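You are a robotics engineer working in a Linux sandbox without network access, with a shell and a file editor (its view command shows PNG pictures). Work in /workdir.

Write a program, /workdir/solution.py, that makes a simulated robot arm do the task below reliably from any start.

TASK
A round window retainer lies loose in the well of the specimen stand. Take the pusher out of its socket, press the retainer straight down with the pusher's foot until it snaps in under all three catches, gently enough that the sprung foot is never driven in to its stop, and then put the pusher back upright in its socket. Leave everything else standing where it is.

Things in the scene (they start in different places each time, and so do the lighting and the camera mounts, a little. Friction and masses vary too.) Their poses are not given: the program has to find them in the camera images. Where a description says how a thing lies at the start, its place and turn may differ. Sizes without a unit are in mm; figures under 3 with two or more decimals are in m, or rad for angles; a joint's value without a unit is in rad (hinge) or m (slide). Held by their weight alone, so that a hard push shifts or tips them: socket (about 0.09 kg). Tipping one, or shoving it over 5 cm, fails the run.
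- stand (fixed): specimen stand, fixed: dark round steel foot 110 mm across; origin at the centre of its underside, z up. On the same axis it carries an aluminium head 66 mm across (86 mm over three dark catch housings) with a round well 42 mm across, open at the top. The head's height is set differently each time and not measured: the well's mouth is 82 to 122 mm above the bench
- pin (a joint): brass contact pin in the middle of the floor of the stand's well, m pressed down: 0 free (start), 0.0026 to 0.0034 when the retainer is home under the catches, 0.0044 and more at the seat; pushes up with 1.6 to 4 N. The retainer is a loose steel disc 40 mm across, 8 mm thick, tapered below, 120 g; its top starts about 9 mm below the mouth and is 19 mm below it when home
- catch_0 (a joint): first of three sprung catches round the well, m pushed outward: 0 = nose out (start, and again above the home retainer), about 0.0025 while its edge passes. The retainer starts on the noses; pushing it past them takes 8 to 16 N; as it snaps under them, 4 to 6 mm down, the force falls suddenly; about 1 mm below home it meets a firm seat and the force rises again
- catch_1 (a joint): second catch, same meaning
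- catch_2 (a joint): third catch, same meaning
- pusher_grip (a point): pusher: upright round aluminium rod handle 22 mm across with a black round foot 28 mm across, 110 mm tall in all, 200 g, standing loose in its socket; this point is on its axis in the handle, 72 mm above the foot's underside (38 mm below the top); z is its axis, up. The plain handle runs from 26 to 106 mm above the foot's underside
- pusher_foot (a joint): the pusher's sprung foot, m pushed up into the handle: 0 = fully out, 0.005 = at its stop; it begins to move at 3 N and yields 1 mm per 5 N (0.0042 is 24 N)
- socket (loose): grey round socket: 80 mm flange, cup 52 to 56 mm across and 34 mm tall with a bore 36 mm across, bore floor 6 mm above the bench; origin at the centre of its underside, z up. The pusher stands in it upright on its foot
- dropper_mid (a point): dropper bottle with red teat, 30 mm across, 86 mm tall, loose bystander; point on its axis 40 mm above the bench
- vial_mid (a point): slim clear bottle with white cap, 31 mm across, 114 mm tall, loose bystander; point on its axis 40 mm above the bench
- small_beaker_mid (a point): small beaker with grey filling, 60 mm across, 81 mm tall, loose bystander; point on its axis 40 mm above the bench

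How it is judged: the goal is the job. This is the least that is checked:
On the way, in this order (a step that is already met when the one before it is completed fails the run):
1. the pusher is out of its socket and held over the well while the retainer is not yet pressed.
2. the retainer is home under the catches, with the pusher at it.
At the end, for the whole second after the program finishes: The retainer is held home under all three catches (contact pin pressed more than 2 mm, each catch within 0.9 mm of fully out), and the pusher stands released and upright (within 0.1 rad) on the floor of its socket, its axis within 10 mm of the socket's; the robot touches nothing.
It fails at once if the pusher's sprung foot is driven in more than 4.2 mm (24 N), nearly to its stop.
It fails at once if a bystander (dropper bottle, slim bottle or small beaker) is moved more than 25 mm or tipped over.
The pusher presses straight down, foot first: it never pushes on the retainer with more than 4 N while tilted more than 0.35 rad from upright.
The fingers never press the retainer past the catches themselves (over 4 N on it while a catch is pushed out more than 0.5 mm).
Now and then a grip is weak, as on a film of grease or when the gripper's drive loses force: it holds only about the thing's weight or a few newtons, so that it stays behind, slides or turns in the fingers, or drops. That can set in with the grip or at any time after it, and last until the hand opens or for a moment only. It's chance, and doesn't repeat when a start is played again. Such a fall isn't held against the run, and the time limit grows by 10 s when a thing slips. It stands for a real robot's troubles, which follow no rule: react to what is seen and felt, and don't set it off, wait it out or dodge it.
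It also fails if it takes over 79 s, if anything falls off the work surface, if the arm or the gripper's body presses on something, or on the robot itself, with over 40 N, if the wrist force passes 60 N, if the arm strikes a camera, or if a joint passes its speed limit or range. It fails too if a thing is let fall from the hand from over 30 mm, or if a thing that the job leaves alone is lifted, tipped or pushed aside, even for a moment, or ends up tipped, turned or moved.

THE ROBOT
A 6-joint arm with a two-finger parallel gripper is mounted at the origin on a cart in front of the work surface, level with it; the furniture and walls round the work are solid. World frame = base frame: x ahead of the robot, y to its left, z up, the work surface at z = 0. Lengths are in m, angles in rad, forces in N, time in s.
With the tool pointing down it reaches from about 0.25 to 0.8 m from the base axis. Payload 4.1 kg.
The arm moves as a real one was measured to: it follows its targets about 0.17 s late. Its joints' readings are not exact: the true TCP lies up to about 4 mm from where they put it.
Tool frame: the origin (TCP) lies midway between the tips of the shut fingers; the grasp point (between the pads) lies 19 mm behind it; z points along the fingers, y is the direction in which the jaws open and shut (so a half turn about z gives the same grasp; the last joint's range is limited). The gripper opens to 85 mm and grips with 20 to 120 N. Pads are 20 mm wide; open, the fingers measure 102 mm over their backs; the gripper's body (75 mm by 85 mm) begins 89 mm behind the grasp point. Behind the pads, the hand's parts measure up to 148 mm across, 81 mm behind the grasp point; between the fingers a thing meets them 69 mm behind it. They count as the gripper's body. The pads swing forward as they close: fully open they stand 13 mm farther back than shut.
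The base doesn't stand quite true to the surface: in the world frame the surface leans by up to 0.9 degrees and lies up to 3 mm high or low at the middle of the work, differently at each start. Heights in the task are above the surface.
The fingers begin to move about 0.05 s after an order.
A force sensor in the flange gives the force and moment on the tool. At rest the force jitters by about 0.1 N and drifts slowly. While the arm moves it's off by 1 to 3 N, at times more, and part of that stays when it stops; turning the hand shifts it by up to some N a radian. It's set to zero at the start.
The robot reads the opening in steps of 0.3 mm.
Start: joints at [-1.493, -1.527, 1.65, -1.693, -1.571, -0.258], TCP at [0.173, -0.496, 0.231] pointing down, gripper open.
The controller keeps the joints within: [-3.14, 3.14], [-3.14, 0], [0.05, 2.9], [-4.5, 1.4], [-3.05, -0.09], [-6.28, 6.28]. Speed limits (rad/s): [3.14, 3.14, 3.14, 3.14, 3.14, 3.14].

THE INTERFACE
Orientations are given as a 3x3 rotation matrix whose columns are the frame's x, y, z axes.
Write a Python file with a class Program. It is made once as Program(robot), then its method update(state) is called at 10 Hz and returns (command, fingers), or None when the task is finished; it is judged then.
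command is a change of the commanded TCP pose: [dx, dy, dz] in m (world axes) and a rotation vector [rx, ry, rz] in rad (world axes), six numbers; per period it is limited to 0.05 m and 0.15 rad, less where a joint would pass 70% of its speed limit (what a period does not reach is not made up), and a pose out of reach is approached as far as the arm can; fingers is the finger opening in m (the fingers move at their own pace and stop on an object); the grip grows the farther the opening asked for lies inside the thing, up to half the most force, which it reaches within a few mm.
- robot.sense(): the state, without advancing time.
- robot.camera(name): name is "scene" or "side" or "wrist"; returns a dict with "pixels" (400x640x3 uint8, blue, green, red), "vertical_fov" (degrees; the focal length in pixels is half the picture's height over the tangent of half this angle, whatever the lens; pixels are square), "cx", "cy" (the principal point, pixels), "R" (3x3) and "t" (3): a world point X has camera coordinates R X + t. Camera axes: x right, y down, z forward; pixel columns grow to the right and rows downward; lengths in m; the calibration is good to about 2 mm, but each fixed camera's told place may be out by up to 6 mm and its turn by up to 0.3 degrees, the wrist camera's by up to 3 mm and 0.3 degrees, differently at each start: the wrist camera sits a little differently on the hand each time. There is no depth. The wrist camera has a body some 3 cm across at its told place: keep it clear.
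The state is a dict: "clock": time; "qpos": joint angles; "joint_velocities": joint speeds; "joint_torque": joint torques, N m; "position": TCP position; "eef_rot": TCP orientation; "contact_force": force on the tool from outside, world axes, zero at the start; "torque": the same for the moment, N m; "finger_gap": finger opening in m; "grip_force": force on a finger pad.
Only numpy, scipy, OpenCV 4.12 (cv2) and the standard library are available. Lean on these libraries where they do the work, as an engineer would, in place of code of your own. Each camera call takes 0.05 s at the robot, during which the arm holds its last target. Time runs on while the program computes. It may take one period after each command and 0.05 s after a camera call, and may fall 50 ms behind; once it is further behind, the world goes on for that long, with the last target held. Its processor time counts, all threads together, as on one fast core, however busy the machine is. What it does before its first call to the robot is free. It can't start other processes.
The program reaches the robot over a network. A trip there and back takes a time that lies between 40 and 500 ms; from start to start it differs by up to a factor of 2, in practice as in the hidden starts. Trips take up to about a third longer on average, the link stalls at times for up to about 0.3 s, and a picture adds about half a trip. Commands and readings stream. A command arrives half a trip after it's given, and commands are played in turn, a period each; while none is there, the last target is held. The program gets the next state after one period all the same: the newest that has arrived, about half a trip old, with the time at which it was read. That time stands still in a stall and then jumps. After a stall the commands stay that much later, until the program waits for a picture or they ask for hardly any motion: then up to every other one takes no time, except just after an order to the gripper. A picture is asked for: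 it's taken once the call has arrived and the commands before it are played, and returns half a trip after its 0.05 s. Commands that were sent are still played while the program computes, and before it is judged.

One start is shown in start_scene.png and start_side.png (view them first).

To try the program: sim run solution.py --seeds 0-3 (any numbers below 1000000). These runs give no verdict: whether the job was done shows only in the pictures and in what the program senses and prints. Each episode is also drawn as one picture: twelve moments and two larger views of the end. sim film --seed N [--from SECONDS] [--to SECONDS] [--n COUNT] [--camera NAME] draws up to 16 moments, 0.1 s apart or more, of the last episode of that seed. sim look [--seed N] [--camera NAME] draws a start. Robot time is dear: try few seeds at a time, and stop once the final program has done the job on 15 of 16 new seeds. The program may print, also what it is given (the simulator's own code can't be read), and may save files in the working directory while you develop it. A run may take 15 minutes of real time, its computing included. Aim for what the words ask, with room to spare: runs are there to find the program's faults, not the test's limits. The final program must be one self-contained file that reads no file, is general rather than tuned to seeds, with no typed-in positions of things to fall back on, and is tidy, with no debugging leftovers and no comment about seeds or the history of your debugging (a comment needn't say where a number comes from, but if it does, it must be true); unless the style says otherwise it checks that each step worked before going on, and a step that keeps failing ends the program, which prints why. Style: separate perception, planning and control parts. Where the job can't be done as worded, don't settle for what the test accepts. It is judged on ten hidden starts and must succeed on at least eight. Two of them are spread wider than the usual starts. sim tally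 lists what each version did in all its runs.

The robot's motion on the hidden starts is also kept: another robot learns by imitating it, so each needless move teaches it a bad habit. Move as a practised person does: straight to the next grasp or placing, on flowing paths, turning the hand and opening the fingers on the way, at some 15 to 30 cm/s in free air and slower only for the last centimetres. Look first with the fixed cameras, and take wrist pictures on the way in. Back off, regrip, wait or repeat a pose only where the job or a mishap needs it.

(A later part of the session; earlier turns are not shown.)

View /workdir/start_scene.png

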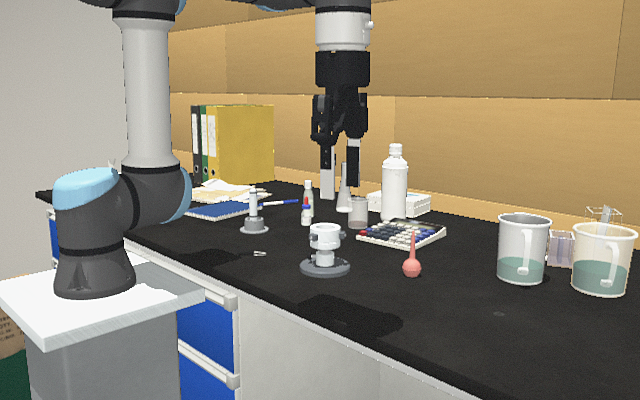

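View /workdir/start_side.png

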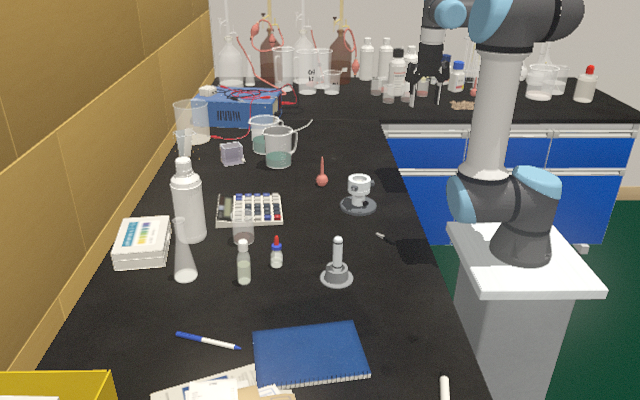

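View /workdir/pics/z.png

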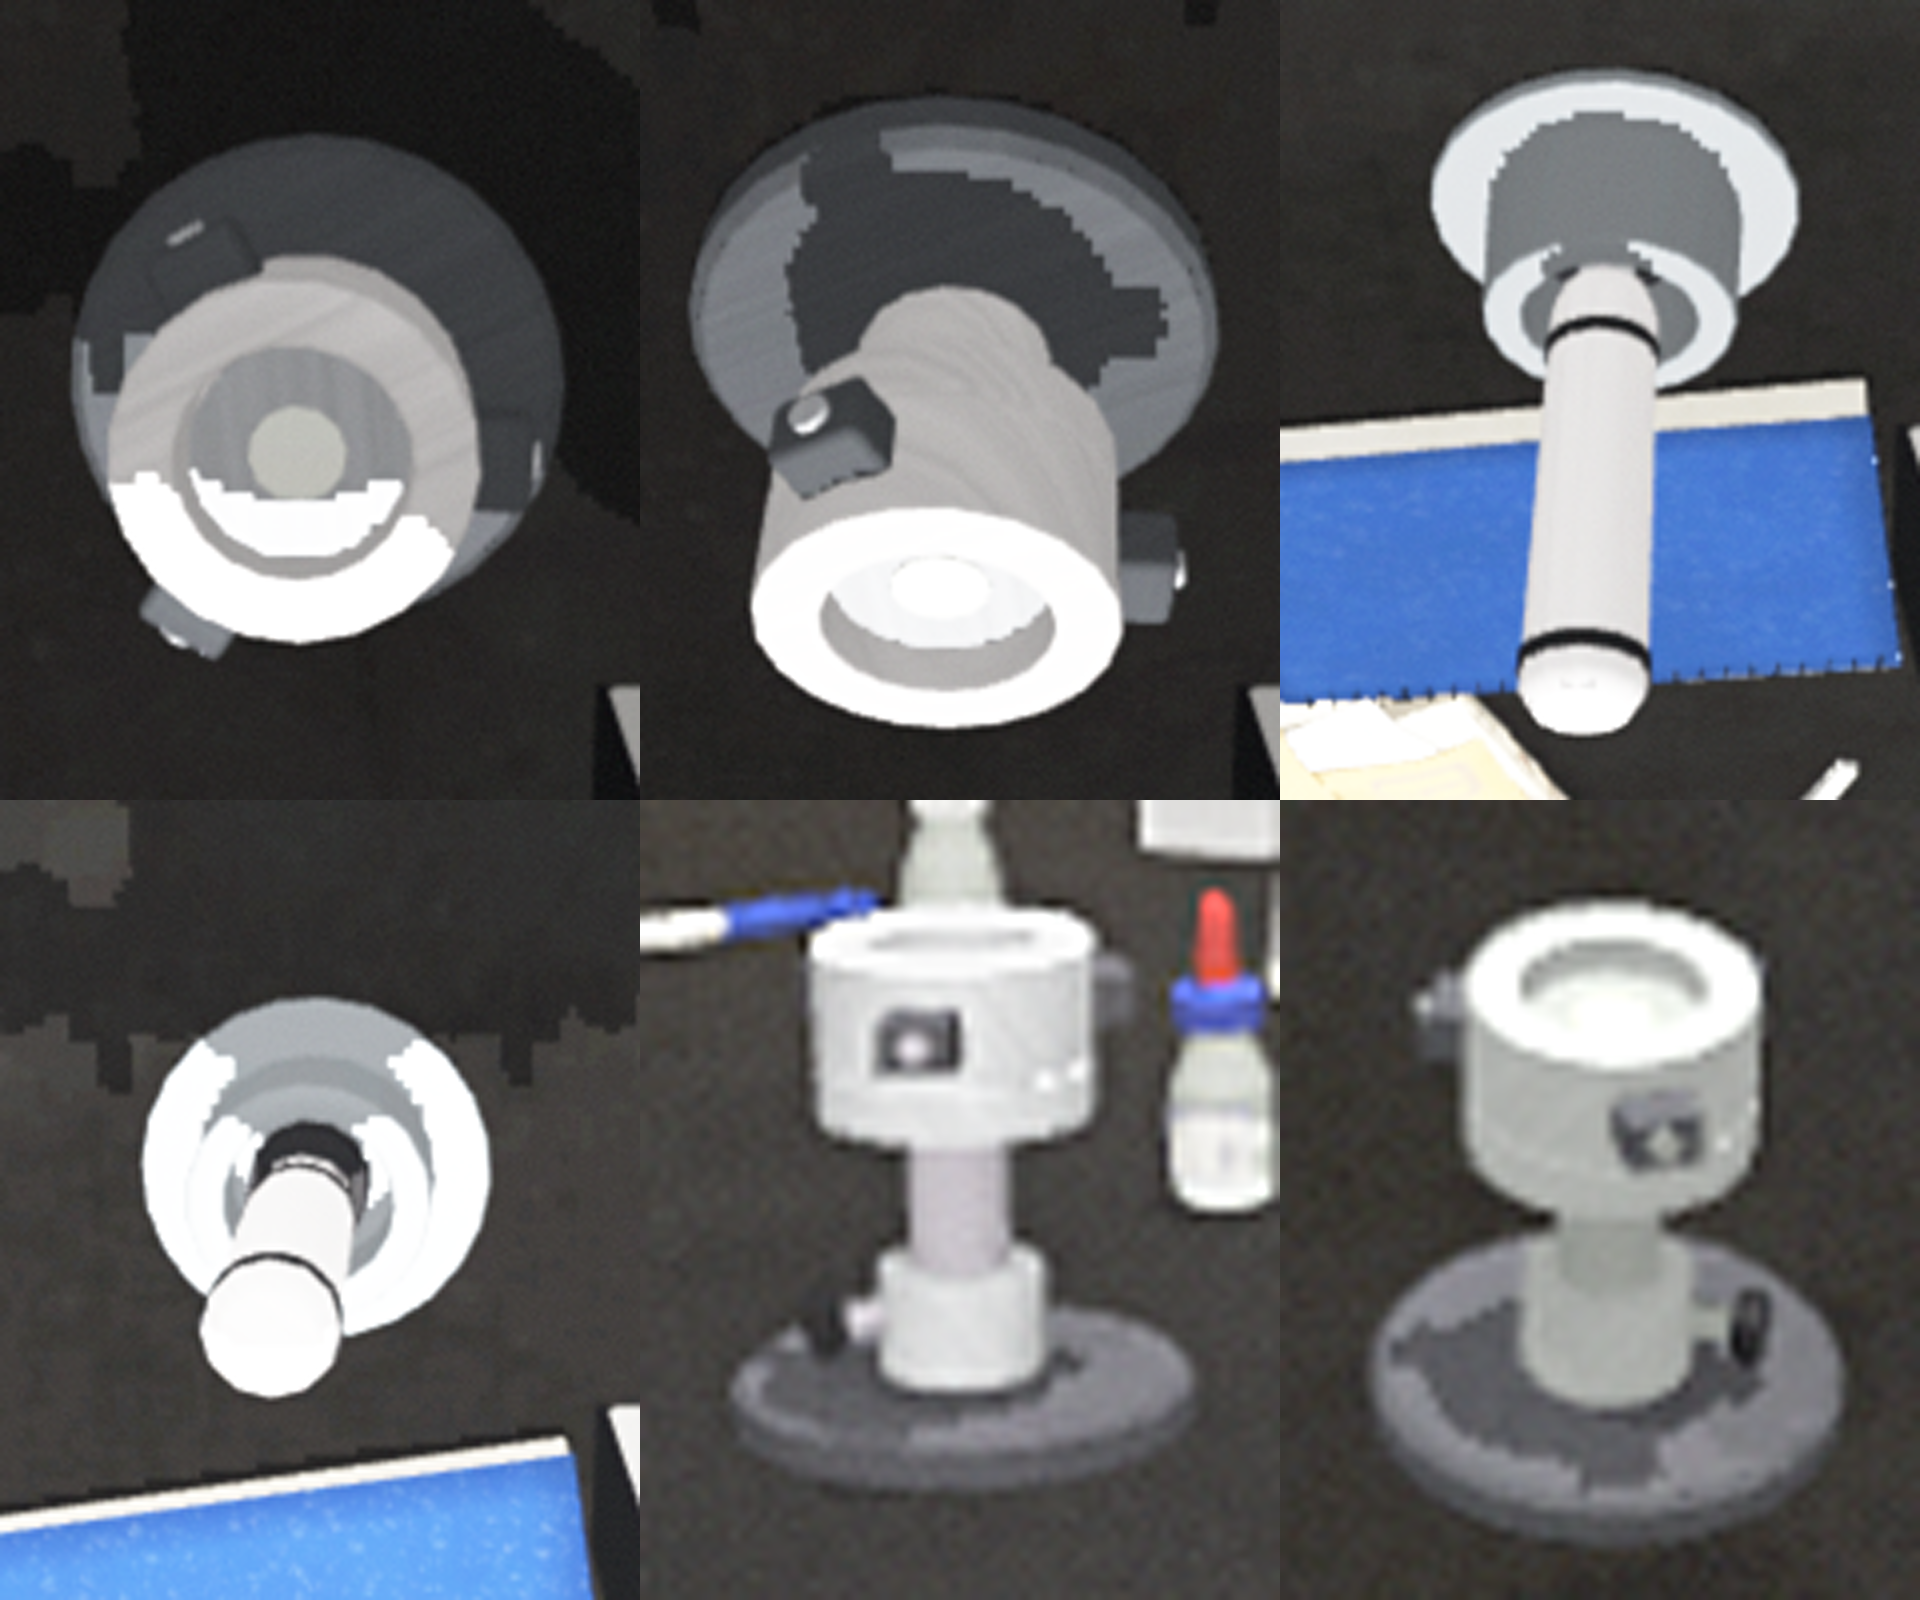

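```bash
cd /workdir; cat > dev/perc.py <<'E'
import cv2
import numpy as np
from scipy.spatial.transform import Rotation
cv2.setNumThreads(1)
UP = np.array([0.0, 0.0, 1.0])
DARK, GREY, BRIGHT = 0, 1, 2
STAND_BASE = [(0.0, 0.008, 0.055, GREY), (0.008, 0.038, 0.019, BRIGHT)]
STAND_HEAD = [(-0.042, 0.0, 0.033, BRIGHT)]
SOCKET = [(0.0, 0.004, 0.040, BRIGHT), (0.004, 0.034, 0.027, BRIGHT)]
PUSHER = [(0.0, 0.008, 0.014, DARK), (0.013, 0.106, 0.011, BRIGHT), (0.106, 0.110, 0.009, BRIGHT),
          (0.023, 0.026, 0.0113, DARK), (0.101, 0.104, 0.0113, DARK)]

def unit(v):
    return v / np.linalg.norm(v, axis=-1, keepdims=True)

def place(shape, origin, axis=UP):
    s = np.array(shape)
    return np.hstack([origin + s[:, :1] * axis, origin + s[:, 1:2] * axis, s[:, 2:]])

class View:
    def __init__(self, shot):
        self.R, self.t = np.array(shot["R"]), np.array(shot["t"])
        self.eye = -self.R.T @ self.t
        self.pixels = shot["pixels"]
        self.grey = cv2.cvtColor(self.pixels, cv2.COLOR_BGR2GRAY).astype(np.float32)
        self.focal = self.grey.shape[0] / 2 / np.tan(np.radians(shot["vertical_fov"]) / 2)
        self.centre = np.array([shot["cx"], shot["cy"]])
        g = np.log(cv2.GaussianBlur(self.grey, (0, 0), 0.8) + 30)
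        slope = np.dstack([cv2.Sobel(g, -1, 1, 0), cv2.Sobel(g, -1, 0, 1)]) / 8
        self.slope = slope / (np.linalg.norm(slope, axis=2, keepdims=True) + 0.06)
    def project(self, points):
        p = points @ self.R.T + self.t
        return self.focal * p[..., :2] / p[..., 2:] + self.centre
    def rays(self, uv):
        xy = (uv - self.centre) / self.focal
        return unit(np.concatenate([xy, np.ones_like(xy[..., :1])], axis=-1) @ self.R)
    @staticmethod
    def sample(image, uv):
        return cv2.remap(image, uv.astype(np.float32), None, cv2.INTER_LINEAR)

def cast(eye, rays, parts):
    base, axis = parts[:, :3], parts[:, 3:6] - parts[:, :3]
    length = np.linalg.norm(axis, axis=1)
    axis = axis / length[:, None]
    o = eye - base
    oz, dz = np.sum(o * axis, axis=1), rays @ axis.T + 1e-12
    a, b = 1 - dz ** 2 + 1e-12, rays @ o.T - dz * oz
    disc = b ** 2 - a * (np.sum(o * o, axis=1) - oz ** 2 - parts[:, 6] ** 2)
    root = np.sqrt(np.maximum(disc, 0))
    ends = np.array([-oz / dz, (length - oz) / dz])
    enter = np.maximum((-b - root) / a, ends.min(axis=0))
    leave = np.minimum((-b + root) / a, ends.max(axis=0))
    enter[enter >= leave] = np.inf
    depth = enter.min(axis=1)
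    return depth, np.where(np.isfinite(depth), parts[enter.argmin(axis=1), 7], DARK)

class Outline:
    def __init__(self, view, parts, pitch=3.0, use=None):
        owner, along, radial, tangent = [], [], [], []
        for i, part in enumerate(parts[:use]):
            span, radius = part[3:6] - part[:3], part[6]
            axis, to_eye = unit(span), view.eye - part[:3]
            step = pitch * np.linalg.norm(to_eye) / view.focal
            across = to_eye - (to_eye @ axis) * axis
            e1 = unit(across); e2 = np.cross(axis, e1)
            rim = np.linspace(0, 2 * np.pi, int(2 * np.pi * radius / step) + 4, endpoint=False) + 0.05
            n = int(np.linalg.norm(np.cross(span, unit(to_eye))) / step)
            graze = np.arccos(min(1.0, radius / np.linalg.norm(across)))
            angle = np.r_[rim, rim, np.full(n, graze), np.full(n, -graze)][:, None]
            side = (np.arange(n) + 0.5) / max(n, 1)
            along.append(np.r_[np.zeros_like(rim), np.ones_like(rim), side, side])
            radial.append(np.cos(angle) * e1 + np.sin(angle) * e2)
            t = np.cos(angle) * e2 - np.sin(angle) * e1
            t[2 * len(rim):] = axis
            tangent.append(t); owner.append(np.full(len(t), i))
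        self.owner, self.along, self.radial = np.concatenate(owner), np.concatenate(along), np.vstack(radial)
        points = self.points(parts)
        uv = view.project(points)
        normal = unit(view.project(points + 1e-4 * np.vstack(tangent)) - uv)[:, ::-1] * [1, -1]
        depth, tone = cast(view.eye, view.rays(np.vstack([uv + 0.02 * normal, uv - 0.02 * normal])), parts)
        depth, tone = depth.reshape(2, -1), tone.reshape(2, -1)
        keep = (tone[0] != tone[1]) & (tone.min(axis=0) >= DARK) & (np.abs(depth.min(axis=0) - np.linalg.norm(points - view.eye, axis=1)) < 0.004)
        self.owner, self.along, self.radial = self.owner[keep], self.along[keep], self.radial[keep]
        self.normal = (normal * np.sign(tone[0] - tone[1])[:, None])[keep]
    def points(self, parts):
        p = parts[self.owner]
        return p[:, :3] + self.along[:, None] * (p[:, 3:6] - p[:, :3]) + p[:, 6:7] * self.radial

def match(view, parts, shifts, pitch=3.0, use=None):
    o = Outline(view, parts, pitch, use)
    p = ((o.points(parts) @ view.R.T + view.t).astype(np.float32)[None] + (shifts @ view.R.T).astype(np.float32)[:, None])
    uv = p[..., :2] * (np.float32(view.focal) / p[..., 2:]) + view.centre.astype(np.float32)
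    return view.sample(view.slope, uv).reshape(len(shifts), -1) @ o.normal.ravel().astype(np.float32) / len(o.normal)

def fit(view, model, start, spread, reaches=(6, 4, 2.5, 2), use=None, prior=None, dbg=None):
    x, spread = np.array(start, float), np.array(spread, float)
    prior = x.copy() if prior is None else prior
    for reach in reaches:
        parts = model(x)
        o = Outline(view, parts, 2.0, use)
        uv = view.project(o.points(parts))
        jac = np.column_stack([np.sum((view.project(o.points(model(x + 0.01 * d))) - uv) * o.normal, axis=1) / 0.01 for d in np.diag(spread)])
        s = np.arange(-reach - 1, reach + 1.01, 0.25)
        prof = view.sample(view.grey, uv[:, None] + s[:, None] * o.normal[:, None])
        rise = prof[:, 6:] - prof[:, :-6]
        s = s[3:-3]
        k = np.argmax(rise * (1 - 0.4 * (s / reach) ** 2), axis=1)
        w = np.maximum(rise - 0.5 * rise[np.arange(len(k)), k][:, None], 0) * (np.abs(s - s[k][:, None]) < 1.3) + 1e-9
        offset = w @ s / w.sum(axis=1)
        strength = np.clip(rise[np.arange(len(k)), k] / 25 - 0.2, 0, 1)
        step = np.zeros(len(x))
        for scale in np.geomspace(reach, max(0.5, reach / 5), 6):
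            weight = strength / (1 + ((offset - jac @ step) / scale) ** 2) ** 2
            step = np.linalg.solve(jac.T @ (weight[:, None] * jac) + np.eye(len(x)), jac.T @ (weight * offset) + (prior - x) / spread)
        x = x + step * spread
    res = offset - jac @ step
    if dbg is not None: dbg.update(uv=uv + (jac @ step)[:, None] * o.normal, res=res, strength=strength, normal=o.normal, owner=o.owner, cov=np.sqrt(np.diag(np.linalg.inv(jac.T @ (weight[:, None] * jac) + np.eye(len(x)))))*spread)
    return x, float(np.mean((strength > 0.2) & (np.abs(res) < 1.0)))

def stand_parts(x):
    base = x[:3]; mouth = base + x[3] * UP
    return np.vstack([place(STAND_BASE + [(0.038, x[3] - 0.04, 0.012, BRIGHT)], base), place(STAND_HEAD, mouth)])
def socket_parts(x):
    return np.vstack([place(SOCKET, x[:3]), place(PUSHER, x[:3] + 0.006 * UP)])

def draw(view, dbg, k=5, half=80, c=None):
    c = dbg['uv'].mean(0).astype(int) if c is None else c
    x0, y0 = c - half
    M = np.array([[k, 0, -k * x0], [0, k, -k * y0]], float)
    im = cv2.warpAffine(view.pixels, M, (2 * half * k, 2 * half * k), flags=cv2.INTER_CUBIC)
    for p, r, s, n in zip(dbg['uv'], dbg['res'], dbg['strength'], dbg['normal']):
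        a = ((p - [x0, y0]) * k).round().astype(int); b = ((p + r * n - [x0, y0]) * k).round().astype(int)
        col = (0, 200, 0) if s > .2 and abs(r) < 1 else (0, 0, 255)
        cv2.circle(im, tuple(map(int, a)), 1, col, -1)
        if s > .2: cv2.line(im, tuple(map(int, a)), tuple(map(int, b)), col, 1)
    return im
E
cat > dev/t1.py <<'E'
import sys; sys.path.insert(0,'dev')
from perc import *
import pickle,time
np.set_printoptions(precision=1,suppress=True,linewidth=200)
log,pics=pickle.load(open('data/explore.pkl','rb'))
ims=[]
for i in range(4):
    v=View(pics[i][1]);d={}
    def m(x):
        return np.vstack([place([(0,x[4],.055,GREY),(x[4],.038,x[6],BRIGHT)],x[:3]),place([(-x[5],0,.033,BRIGHT)],x[:3]+x[3]*UP)])
    t=time.time();x,s=fit(v,m,[.468,-.188,0,.085,.008,.042,.019],[.01,.01,.01,.02,.003,.005,.002],(14,10,6,4,2,2),dbg=d);print(x*1000,s,d['cov']*1000,time.time()-t);ims.append(draw(v,d,4))
for i in range(4,9):
    v=View(pics[i][1]);d={}
    def m(x):
        return np.vstack([place([(0,x[5],.04,BRIGHT),SOCKET[1]],x[:3]),place([PUSHER[0],PUSHER[1],(.106,.11,x[6],BRIGHT),(x[7],x[8],.0113,DARK)],x[:3]+[x[3],x[4],.006])])
    x,s=fit(v,m,[.5157,.2069,0,0,0,.004,.009,.101,.104],[.01,.01,.01,.002,.002,.002,.002,.002,.002],(14,10,6,4,2,2),dbg=d);print(x*1000,s,d['cov']*1000);ims.append(draw(v,d,4,80))
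cv2.imwrite('pics/z.png',np.vstack([np.hstack(ims[i:i+3]) for i in (0,3,6)]))
E
python3 dev/t1.py
```

View /workdir/pics/z.png

```text
[ 481.4 -172.8  -90.    69.5   10.9   40.7   19. ] 0.3607305936073059 [0.5 0.7 2.2 1.7 2.9 4.3 2. ] 0.02013230323791504
[ 481.  -169.6 -102.5   71.    10.    41.8   19. ] 0.43661971830985913 [0.5 1.  3.2 1.9 3.  4.9 2. ] 0.019930601119995117
[ 481.6 -172.   -64.1   59.9    1.4   42.    19. ] 0.344 [0.4 0.6 3.7 2.8 2.7 5.  2. ] 0.020973920822143555
[ 468.9 -203.5   11.2   73.8    1.2   41.    17.6] 0.9048991354466859 [0.1 0.5 0.8 0.5 0.6 0.5 0.4] 0.023119449615478516
[517.2 210.7   6.8   0.7  -2.3   1.6   8.4  99.6 104. ] 0.7916666666666666 [0.2 0.7 0.7 0.2 1.1 0.5 0.4 0.3 2. ]
[518.4 206.8   7.5   0.1  -0.5   2.8   9.   99.2 104. ] 0.9866666666666667 [0.2 0.4 2.1 0.3 0.7 1.4 2.  1.  2. ]
[518.  206.8   7.3   0.1  -0.3   2.9   9.   99.5 104. ] 0.9942857142857143 [0.1 0.2 1.7 0.2 0.6 1.4 2.  1.  2. ]
[514.9 203.    6.3   1.1  -0.4   3.2   9.   99.7 104. ] 0.9943502824858758 [0.2 0.1 1.7 0.6 0.2 1.4 2.  1.1 2. ]
[514.9 203.    6.3   1.1  -0.4   3.2   9.   99.6 104.2] 0.994413407821229 [0.2 0.1 1.7 0.6 0.2 1.4 2.  1.1 1.6]
```

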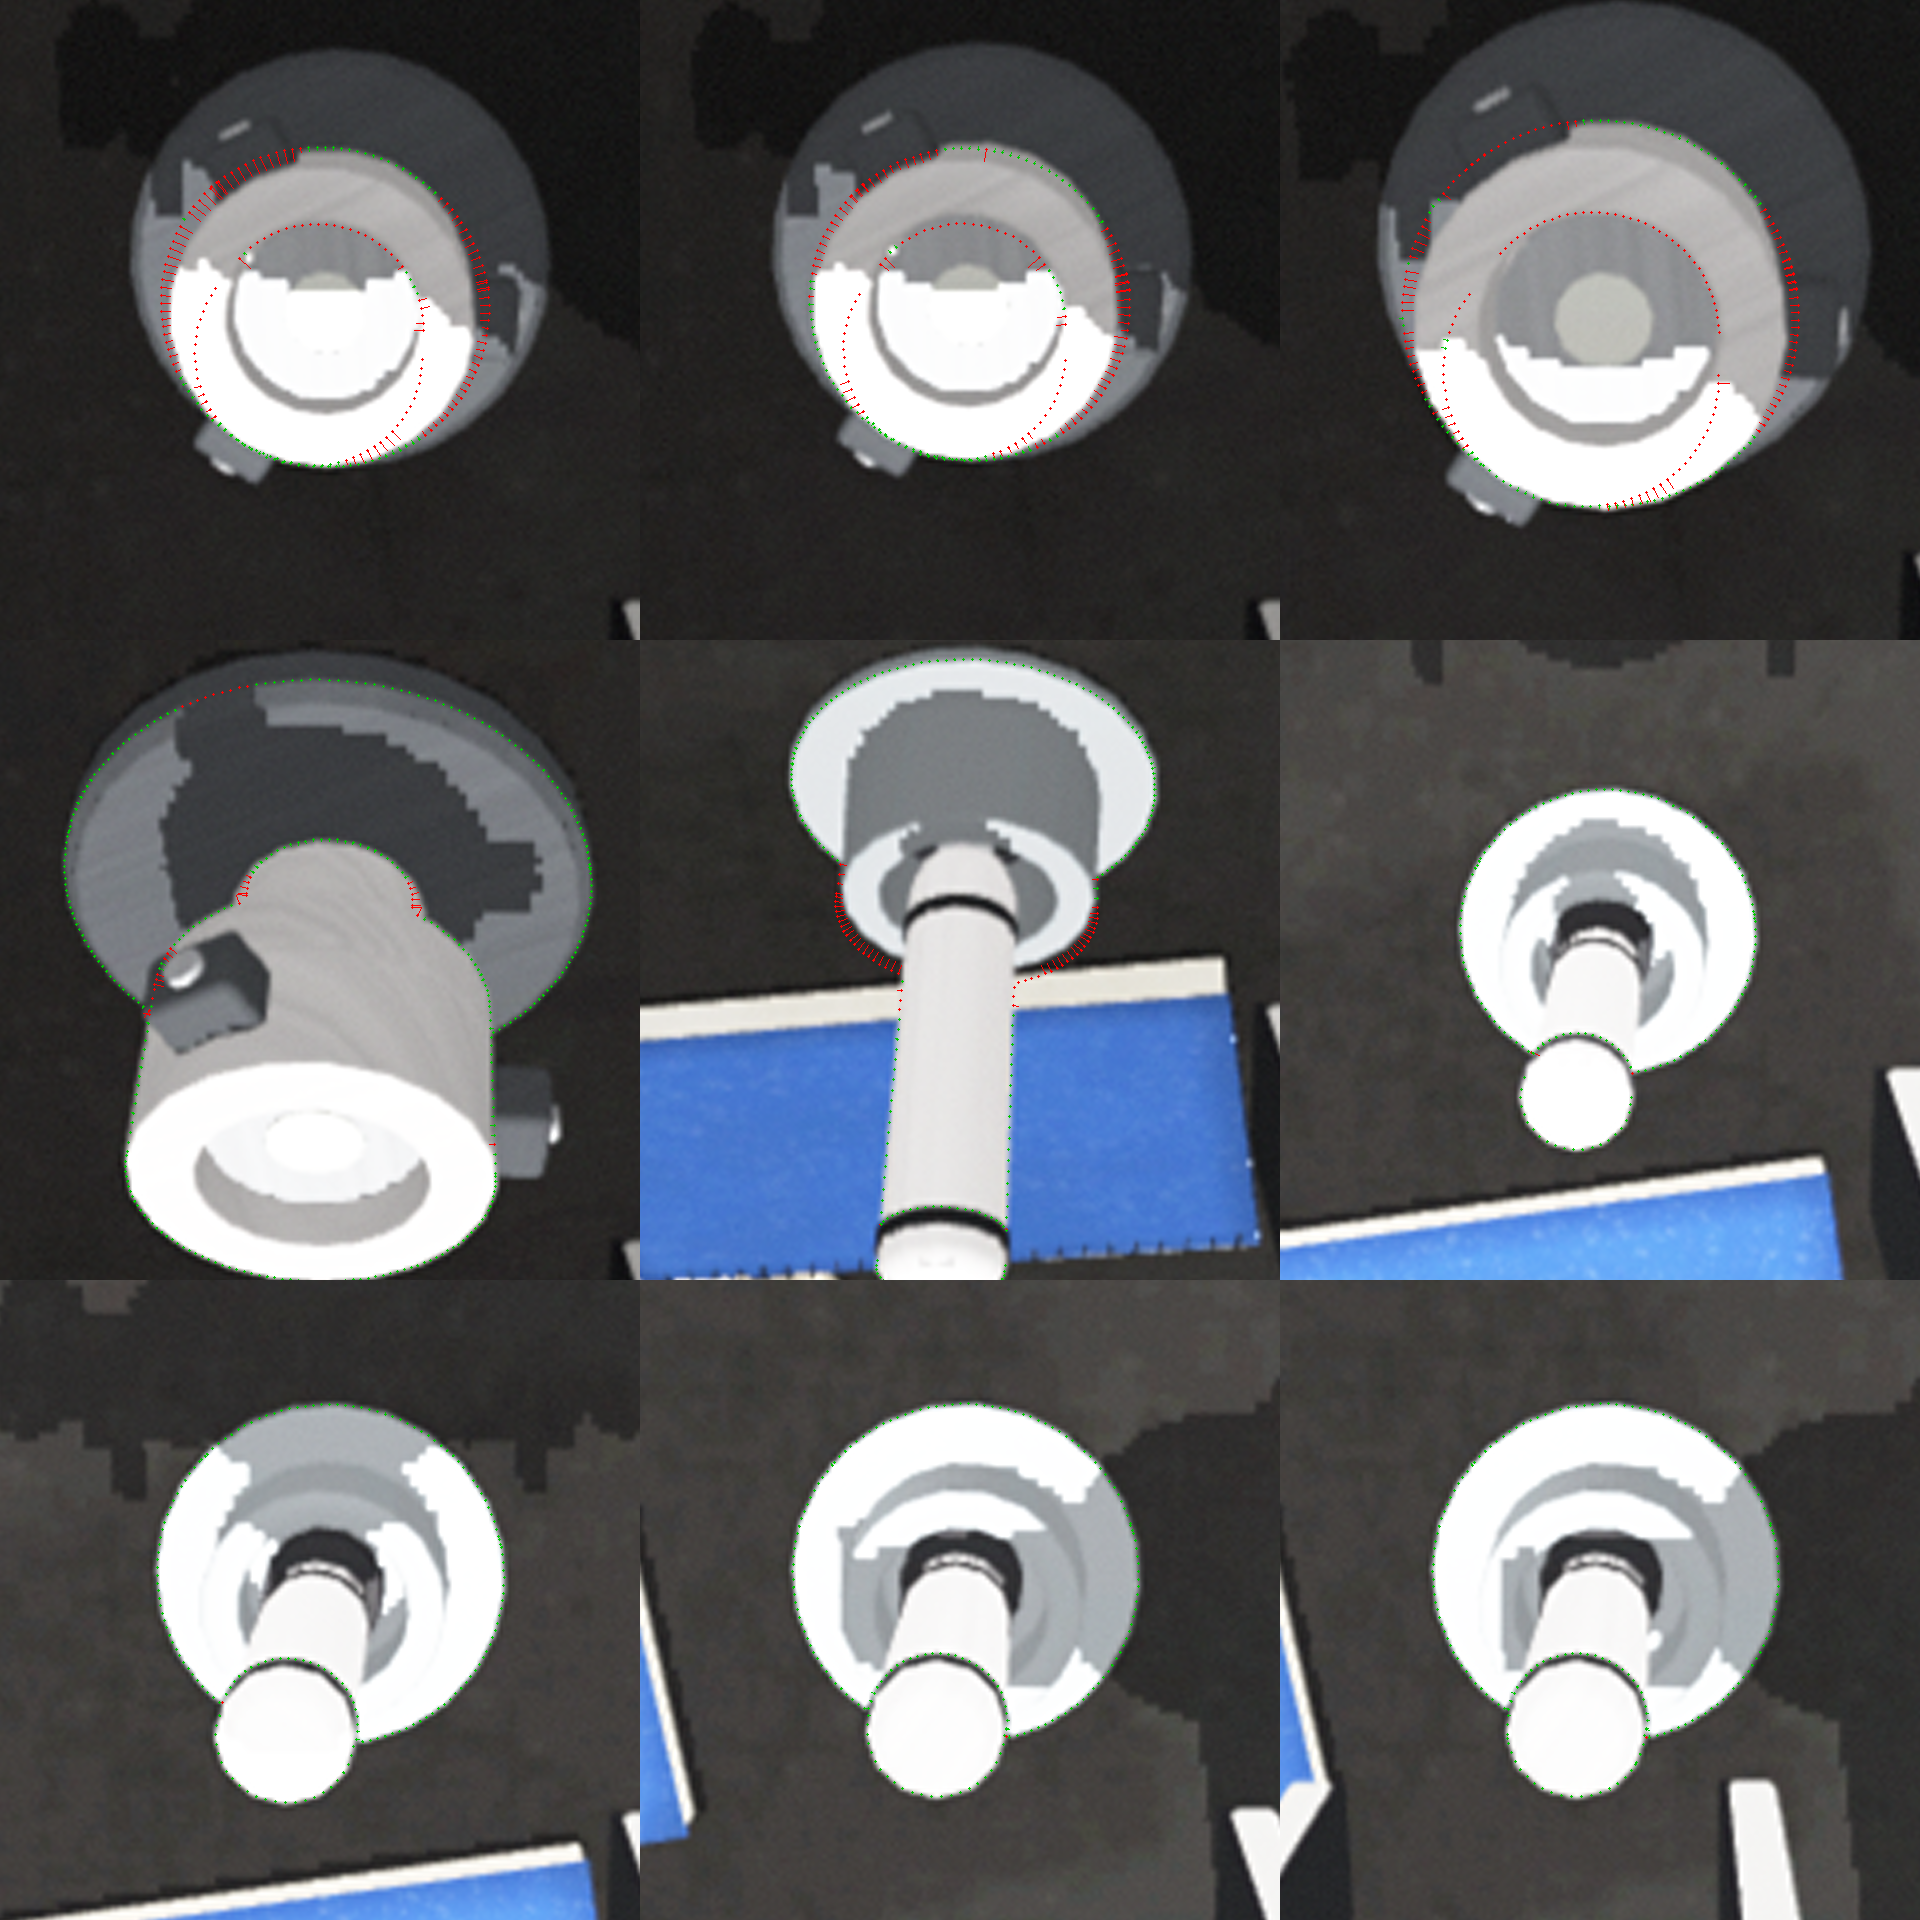

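```bash
cd /workdir; cat >> dev/perc.py <<'E'

def lattice(*axes):
    return np.stack(np.meshgrid(*axes, indexing="ij"), axis=-1).reshape(-1, len(axes))

def survey(views, shapes, probe):
    """shapes: list of models; returns best (index, per-view place)"""
    spots = lattice(np.arange(0.28, 0.8, 0.003), np.arange(-0.45, 0.45, 0.003), [0.0])
    for v in views:
        lit = cv2.dilate(v.pixels.min(axis=2), np.ones((7, 7), np.uint8))
        for z in probe:
            spots = spots[v.sample(lit, v.project(spots + z * UP)[None].reshape(-1,1,2)[:32000])[:,0] > 90] if len(spots)<32000 else spots[np.concatenate([v.sample(lit, v.project(s + z * UP)[None])[0] for s in np.array_split(spots,4)])>90]
    middle = np.array([0.52,0,0])
    scores=[];near=[]
    for v in views:
        sc = np.array([match(v, m(middle), spots - middle, 4.0) for m in shapes])
        uv = v.project(spots).round().astype(int)
        n=[]
        for s in sc:
            im = np.zeros(v.grey.shape, np.float32)
            np.maximum.at(im, (uv[:,1], uv[:,0]), s)
            n.append(cv2.dilate(im, np.ones((7,7),np.uint8))[uv[:,1], uv[:,0]])
        near.append(n); scores.append(sc)
    total = np.sum(near,axis=0) + 0.2*np.sum(scores,axis=0)
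    k,i = np.unravel_index(total.argmax(), total.shape)
    far = np.linalg.norm(spots-spots[i],axis=1)>0.05
    return k, spots[i], total[k,i], total[:,far].max(), len(spots)
E
cat > dev/t2.py <<'E'
import sys; sys.path.insert(0,'dev')
from perc import *
import pickle,time
np.set_printoptions(precision=1,suppress=True,linewidth=200)
H=np.arange(.082,.123,.008)
ims=[]
for s in range(16):
    d=pickle.load(open(f'data/s{s}.pkl','rb'))
    t=time.process_time()
    V=[View(d['side']),View(d['scene'])]
    a=survey(V,[socket_parts],(.02,.06,.09)); b=survey(V,[lambda p,h=h:stand_parts(np.r_[p,h]) for h in H],(.03,.05,.075))
    print(s,a[1]*1000,np.round(a[2:],2).round(2).tolist(),b[1]*1000,H[b[0]].round(3),np.round(b[2:],2).tolist(),round(time.process_time()-t,2))
    if s<4:
      for v in V:
        for m,x0,sp in((socket_parts,a[1],[.01]*3),(stand_parts,np.r_[b[1],H[b[0]]],[.01]*4)):
            g={};x,q=fit(v,m,x0,sp,(5,3,2),dbg=g);print('   ',x*1000,round(q,2));ims.append(draw(v,g,6,38))
cv2.imwrite('pics/z.png',np.vstack([np.hstack(ims[i:i+4]) for i in range(0,16,4)]))
log,pics=pickle.load(open('data/explore.pkl','rb'))
for i in range(4):
    v=View(pics[i][1]);d={}
    m=lambda x:place(STAND_HEAD,x)
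    x0=np.array([.468,-.188,.085]);g=lattice(*[np.arange(-.025,.0251,.002)]*2,[0]);x0+=g[match(v,m(x0),g).argmax()]
    x,s=fit(v,m,x0,[.01]*3,dbg=d);print(x*1000,s,d['cov']*1000)
E
python3 dev/t2.py
```

View /workdir/pics/z.png

```text
0 [517. 210.   0.] [1.03, 0.62, 5002.0] [ 472. -201.    0.] 0.082 [1.44, 0.79, 6186.0] 2.96
    [517.  199.8  -4.7] 0.89
    [ 468.4 -205.6   -3.5   80.3] 0.84
    [527.9 207.9   9.7] 0.77
    [ 478.  -205.7    6.2   80.1] 0.73
1 [ 514. -195.    0.] [1.38, 0.77, 4666.0] [472.  51.   0.] 0.106 [1.46, 0.77, 5502.0] 1.86
    [ 511.4 -201.7   -1.7] 0.95
    [472.8  49.1  -0.2 103. ] 0.97
    [ 521.8 -188.4   -1. ] 0.79
    [474.   51.1   2.9 103.5] 0.82
2 [511. 123.   0.] [1.58, 0.7, 4084.0] [ 460. -114.    0.] 0.082 [1.54, 0.73, 5401.0] 1.47
    [512.3 114.8  -4.8] 0.92
    [ 459.3 -119.2   -6.8   87.6] 0.84
    [509.9 124.1   1.4] 0.88
    [ 457.2 -114.1   -0.1   85.9] 0.7
3 [ 397. -171.    0.] [1.47, 0.68, 4625.0] [490. 123.   0.] 0.098 [1.38, 0.71, 5420.0] 1.67
    [ 397.2 -178.1   -1.9] 0.93
    [491.3 118.5  -0.4  98.2] 0.84
    [ 402.5 -162.6   -7.3] 0.78
    [487.9 127.7   4.5  96.1] 0.54
4 [502.  93.   0.] [1.5, 0.79, 4512.0] [ 469. -147.    0.] 0.098 [1.48, 0.8, 5479.0] 1.75
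5 [ 457. -198.    0.] [1.56, 0.69, 4303.0] [445.  42.   0.] 0.09 [1.43, 0.74, 5023.0] 1.45
6 [484. 171.   0.] [1.32, 0.7, 5138.0] [ 454. -120.    0.] 0.114 [1.5, 0.84, 6097.0] 1.69
7 [ 472. -261.    0.] [1.44, 0.74, 5175.0] [529.   3.   0.] 0.09 [1.54, 0.87, 5929.0] 1.86
8 [514.  90.   0.] [1.58, 0.74, 5043.0] [469. -87.   0.] 0.09 [1.32, 0.77, 6362.0] 1.78
9 [445. -96.   0.] [1.45, 0.63, 4221.0] [454.  96.   0.] 0.082 [1.36, 0.79, 5365.0] 1.35
10 [529. 102.   0.] [1.34, 0.69, 5865.0] [ 526. -207.    0.] 0.098 [1.37, 0.68, 7393.0] 2.49
11 [505.  45.   0.] [1.33, 0.68, 4411.0] [ 394. -306.    0.] 0.098 [1.45, 0.64, 5444.0] 1.57
12 [ 424. -216.    0.] [1.58, 0.76, 4980.0] [574.  78.   0.] 0.098 [1.46, 0.73, 5989.0] 1.75
13 [ 481. -252.    0.] [1.53, 0.71, 4923.0] [484.  96.   0.] 0.114 [1.53, 0.82, 6084.0] 1.52
14 [ 448. -123.    0.] [1.57, 0.51, 5039.0] [586. 108.   0.] 0.082 [1.39, 0.76, 6185.0] 1.6
Traceback (most recent call last):
  File "/workdir/dev/t2.py", line 11, in <module>
    a=survey(V,[socket_parts],(.02,.06,.09)); b=survey(V,[lambda p,h=h:stand_parts(np.r_[p,h]) for h in H],(.03,.05,.075))
                                                ~~~~~~^^^^^^^^^^^^^^^^^^^^^^^^^^^^^^^^^^^^^^^^^^^^^^^^^^^^^^^^^^^^^^^^^^^^
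  File "/workdir/dev/perc.py", line 156, in survey
    np.maximum.at(im, (uv[:,1], uv[:,0]), s)
    ~~~~~~~~~~~~~^^^^^^^^^^^^^^^^^^^^^^^^^^^
IndexError: index 400 is out of bounds for axis 0 with size 400
```

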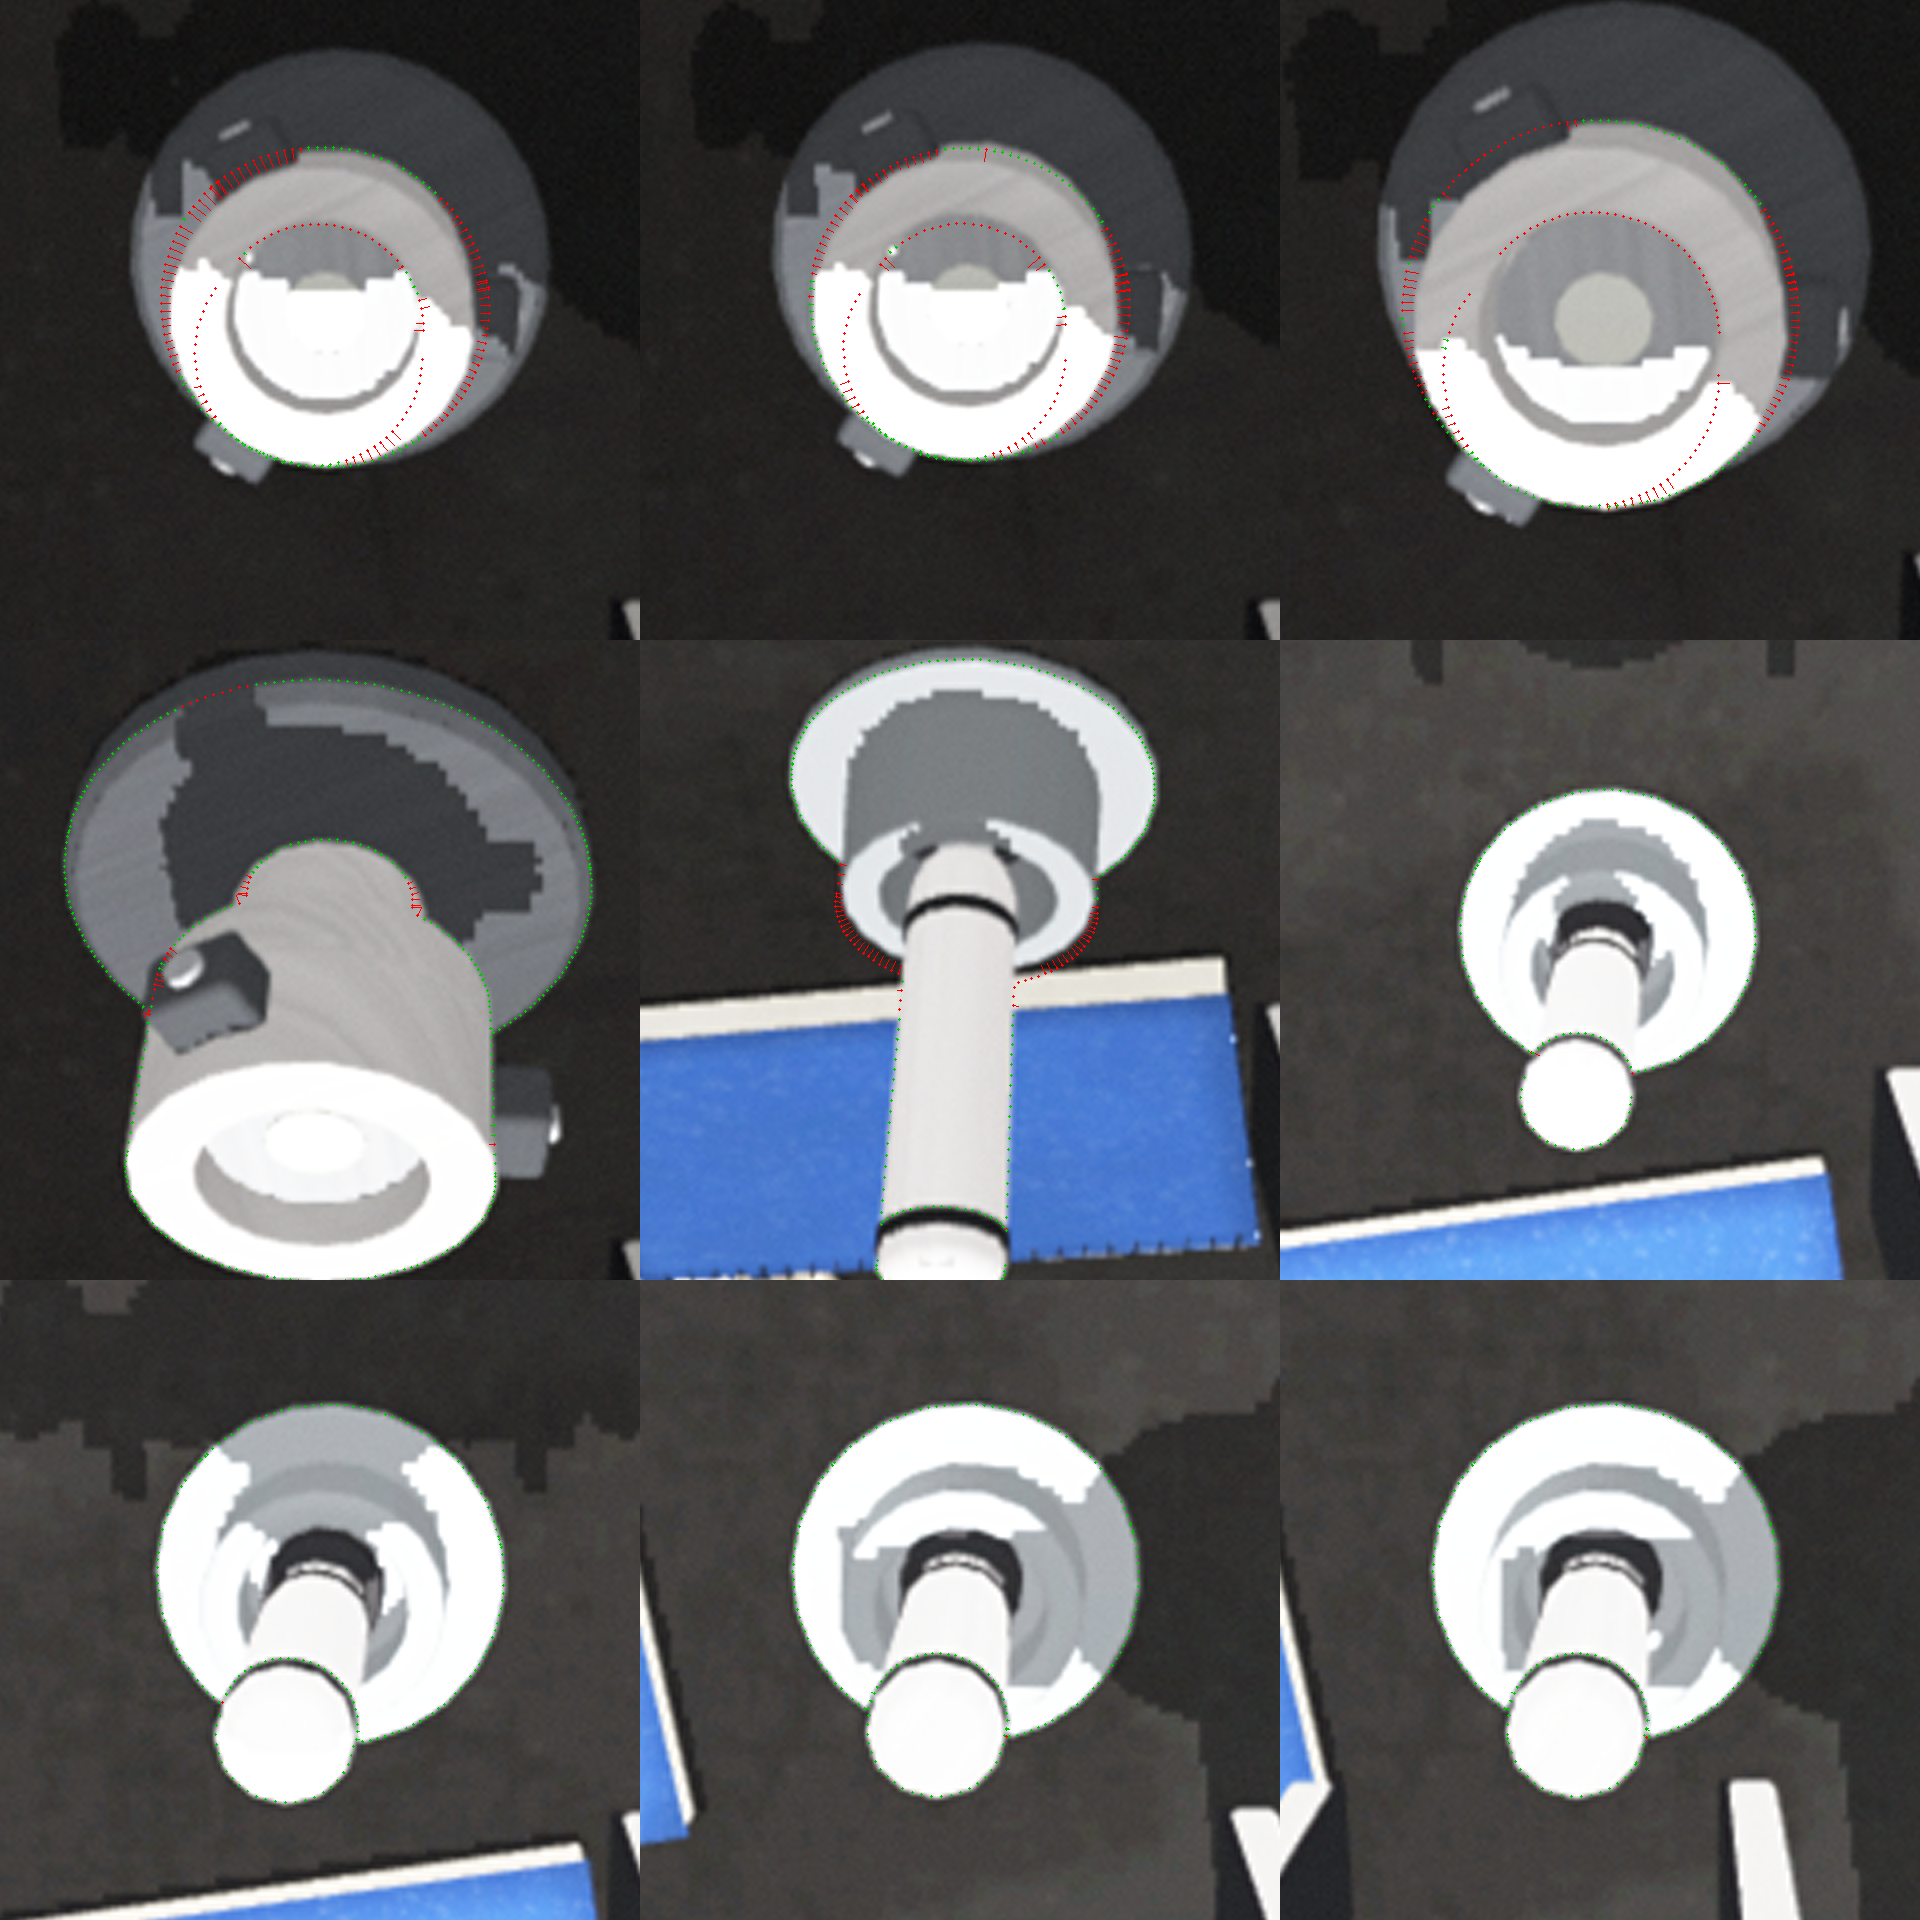

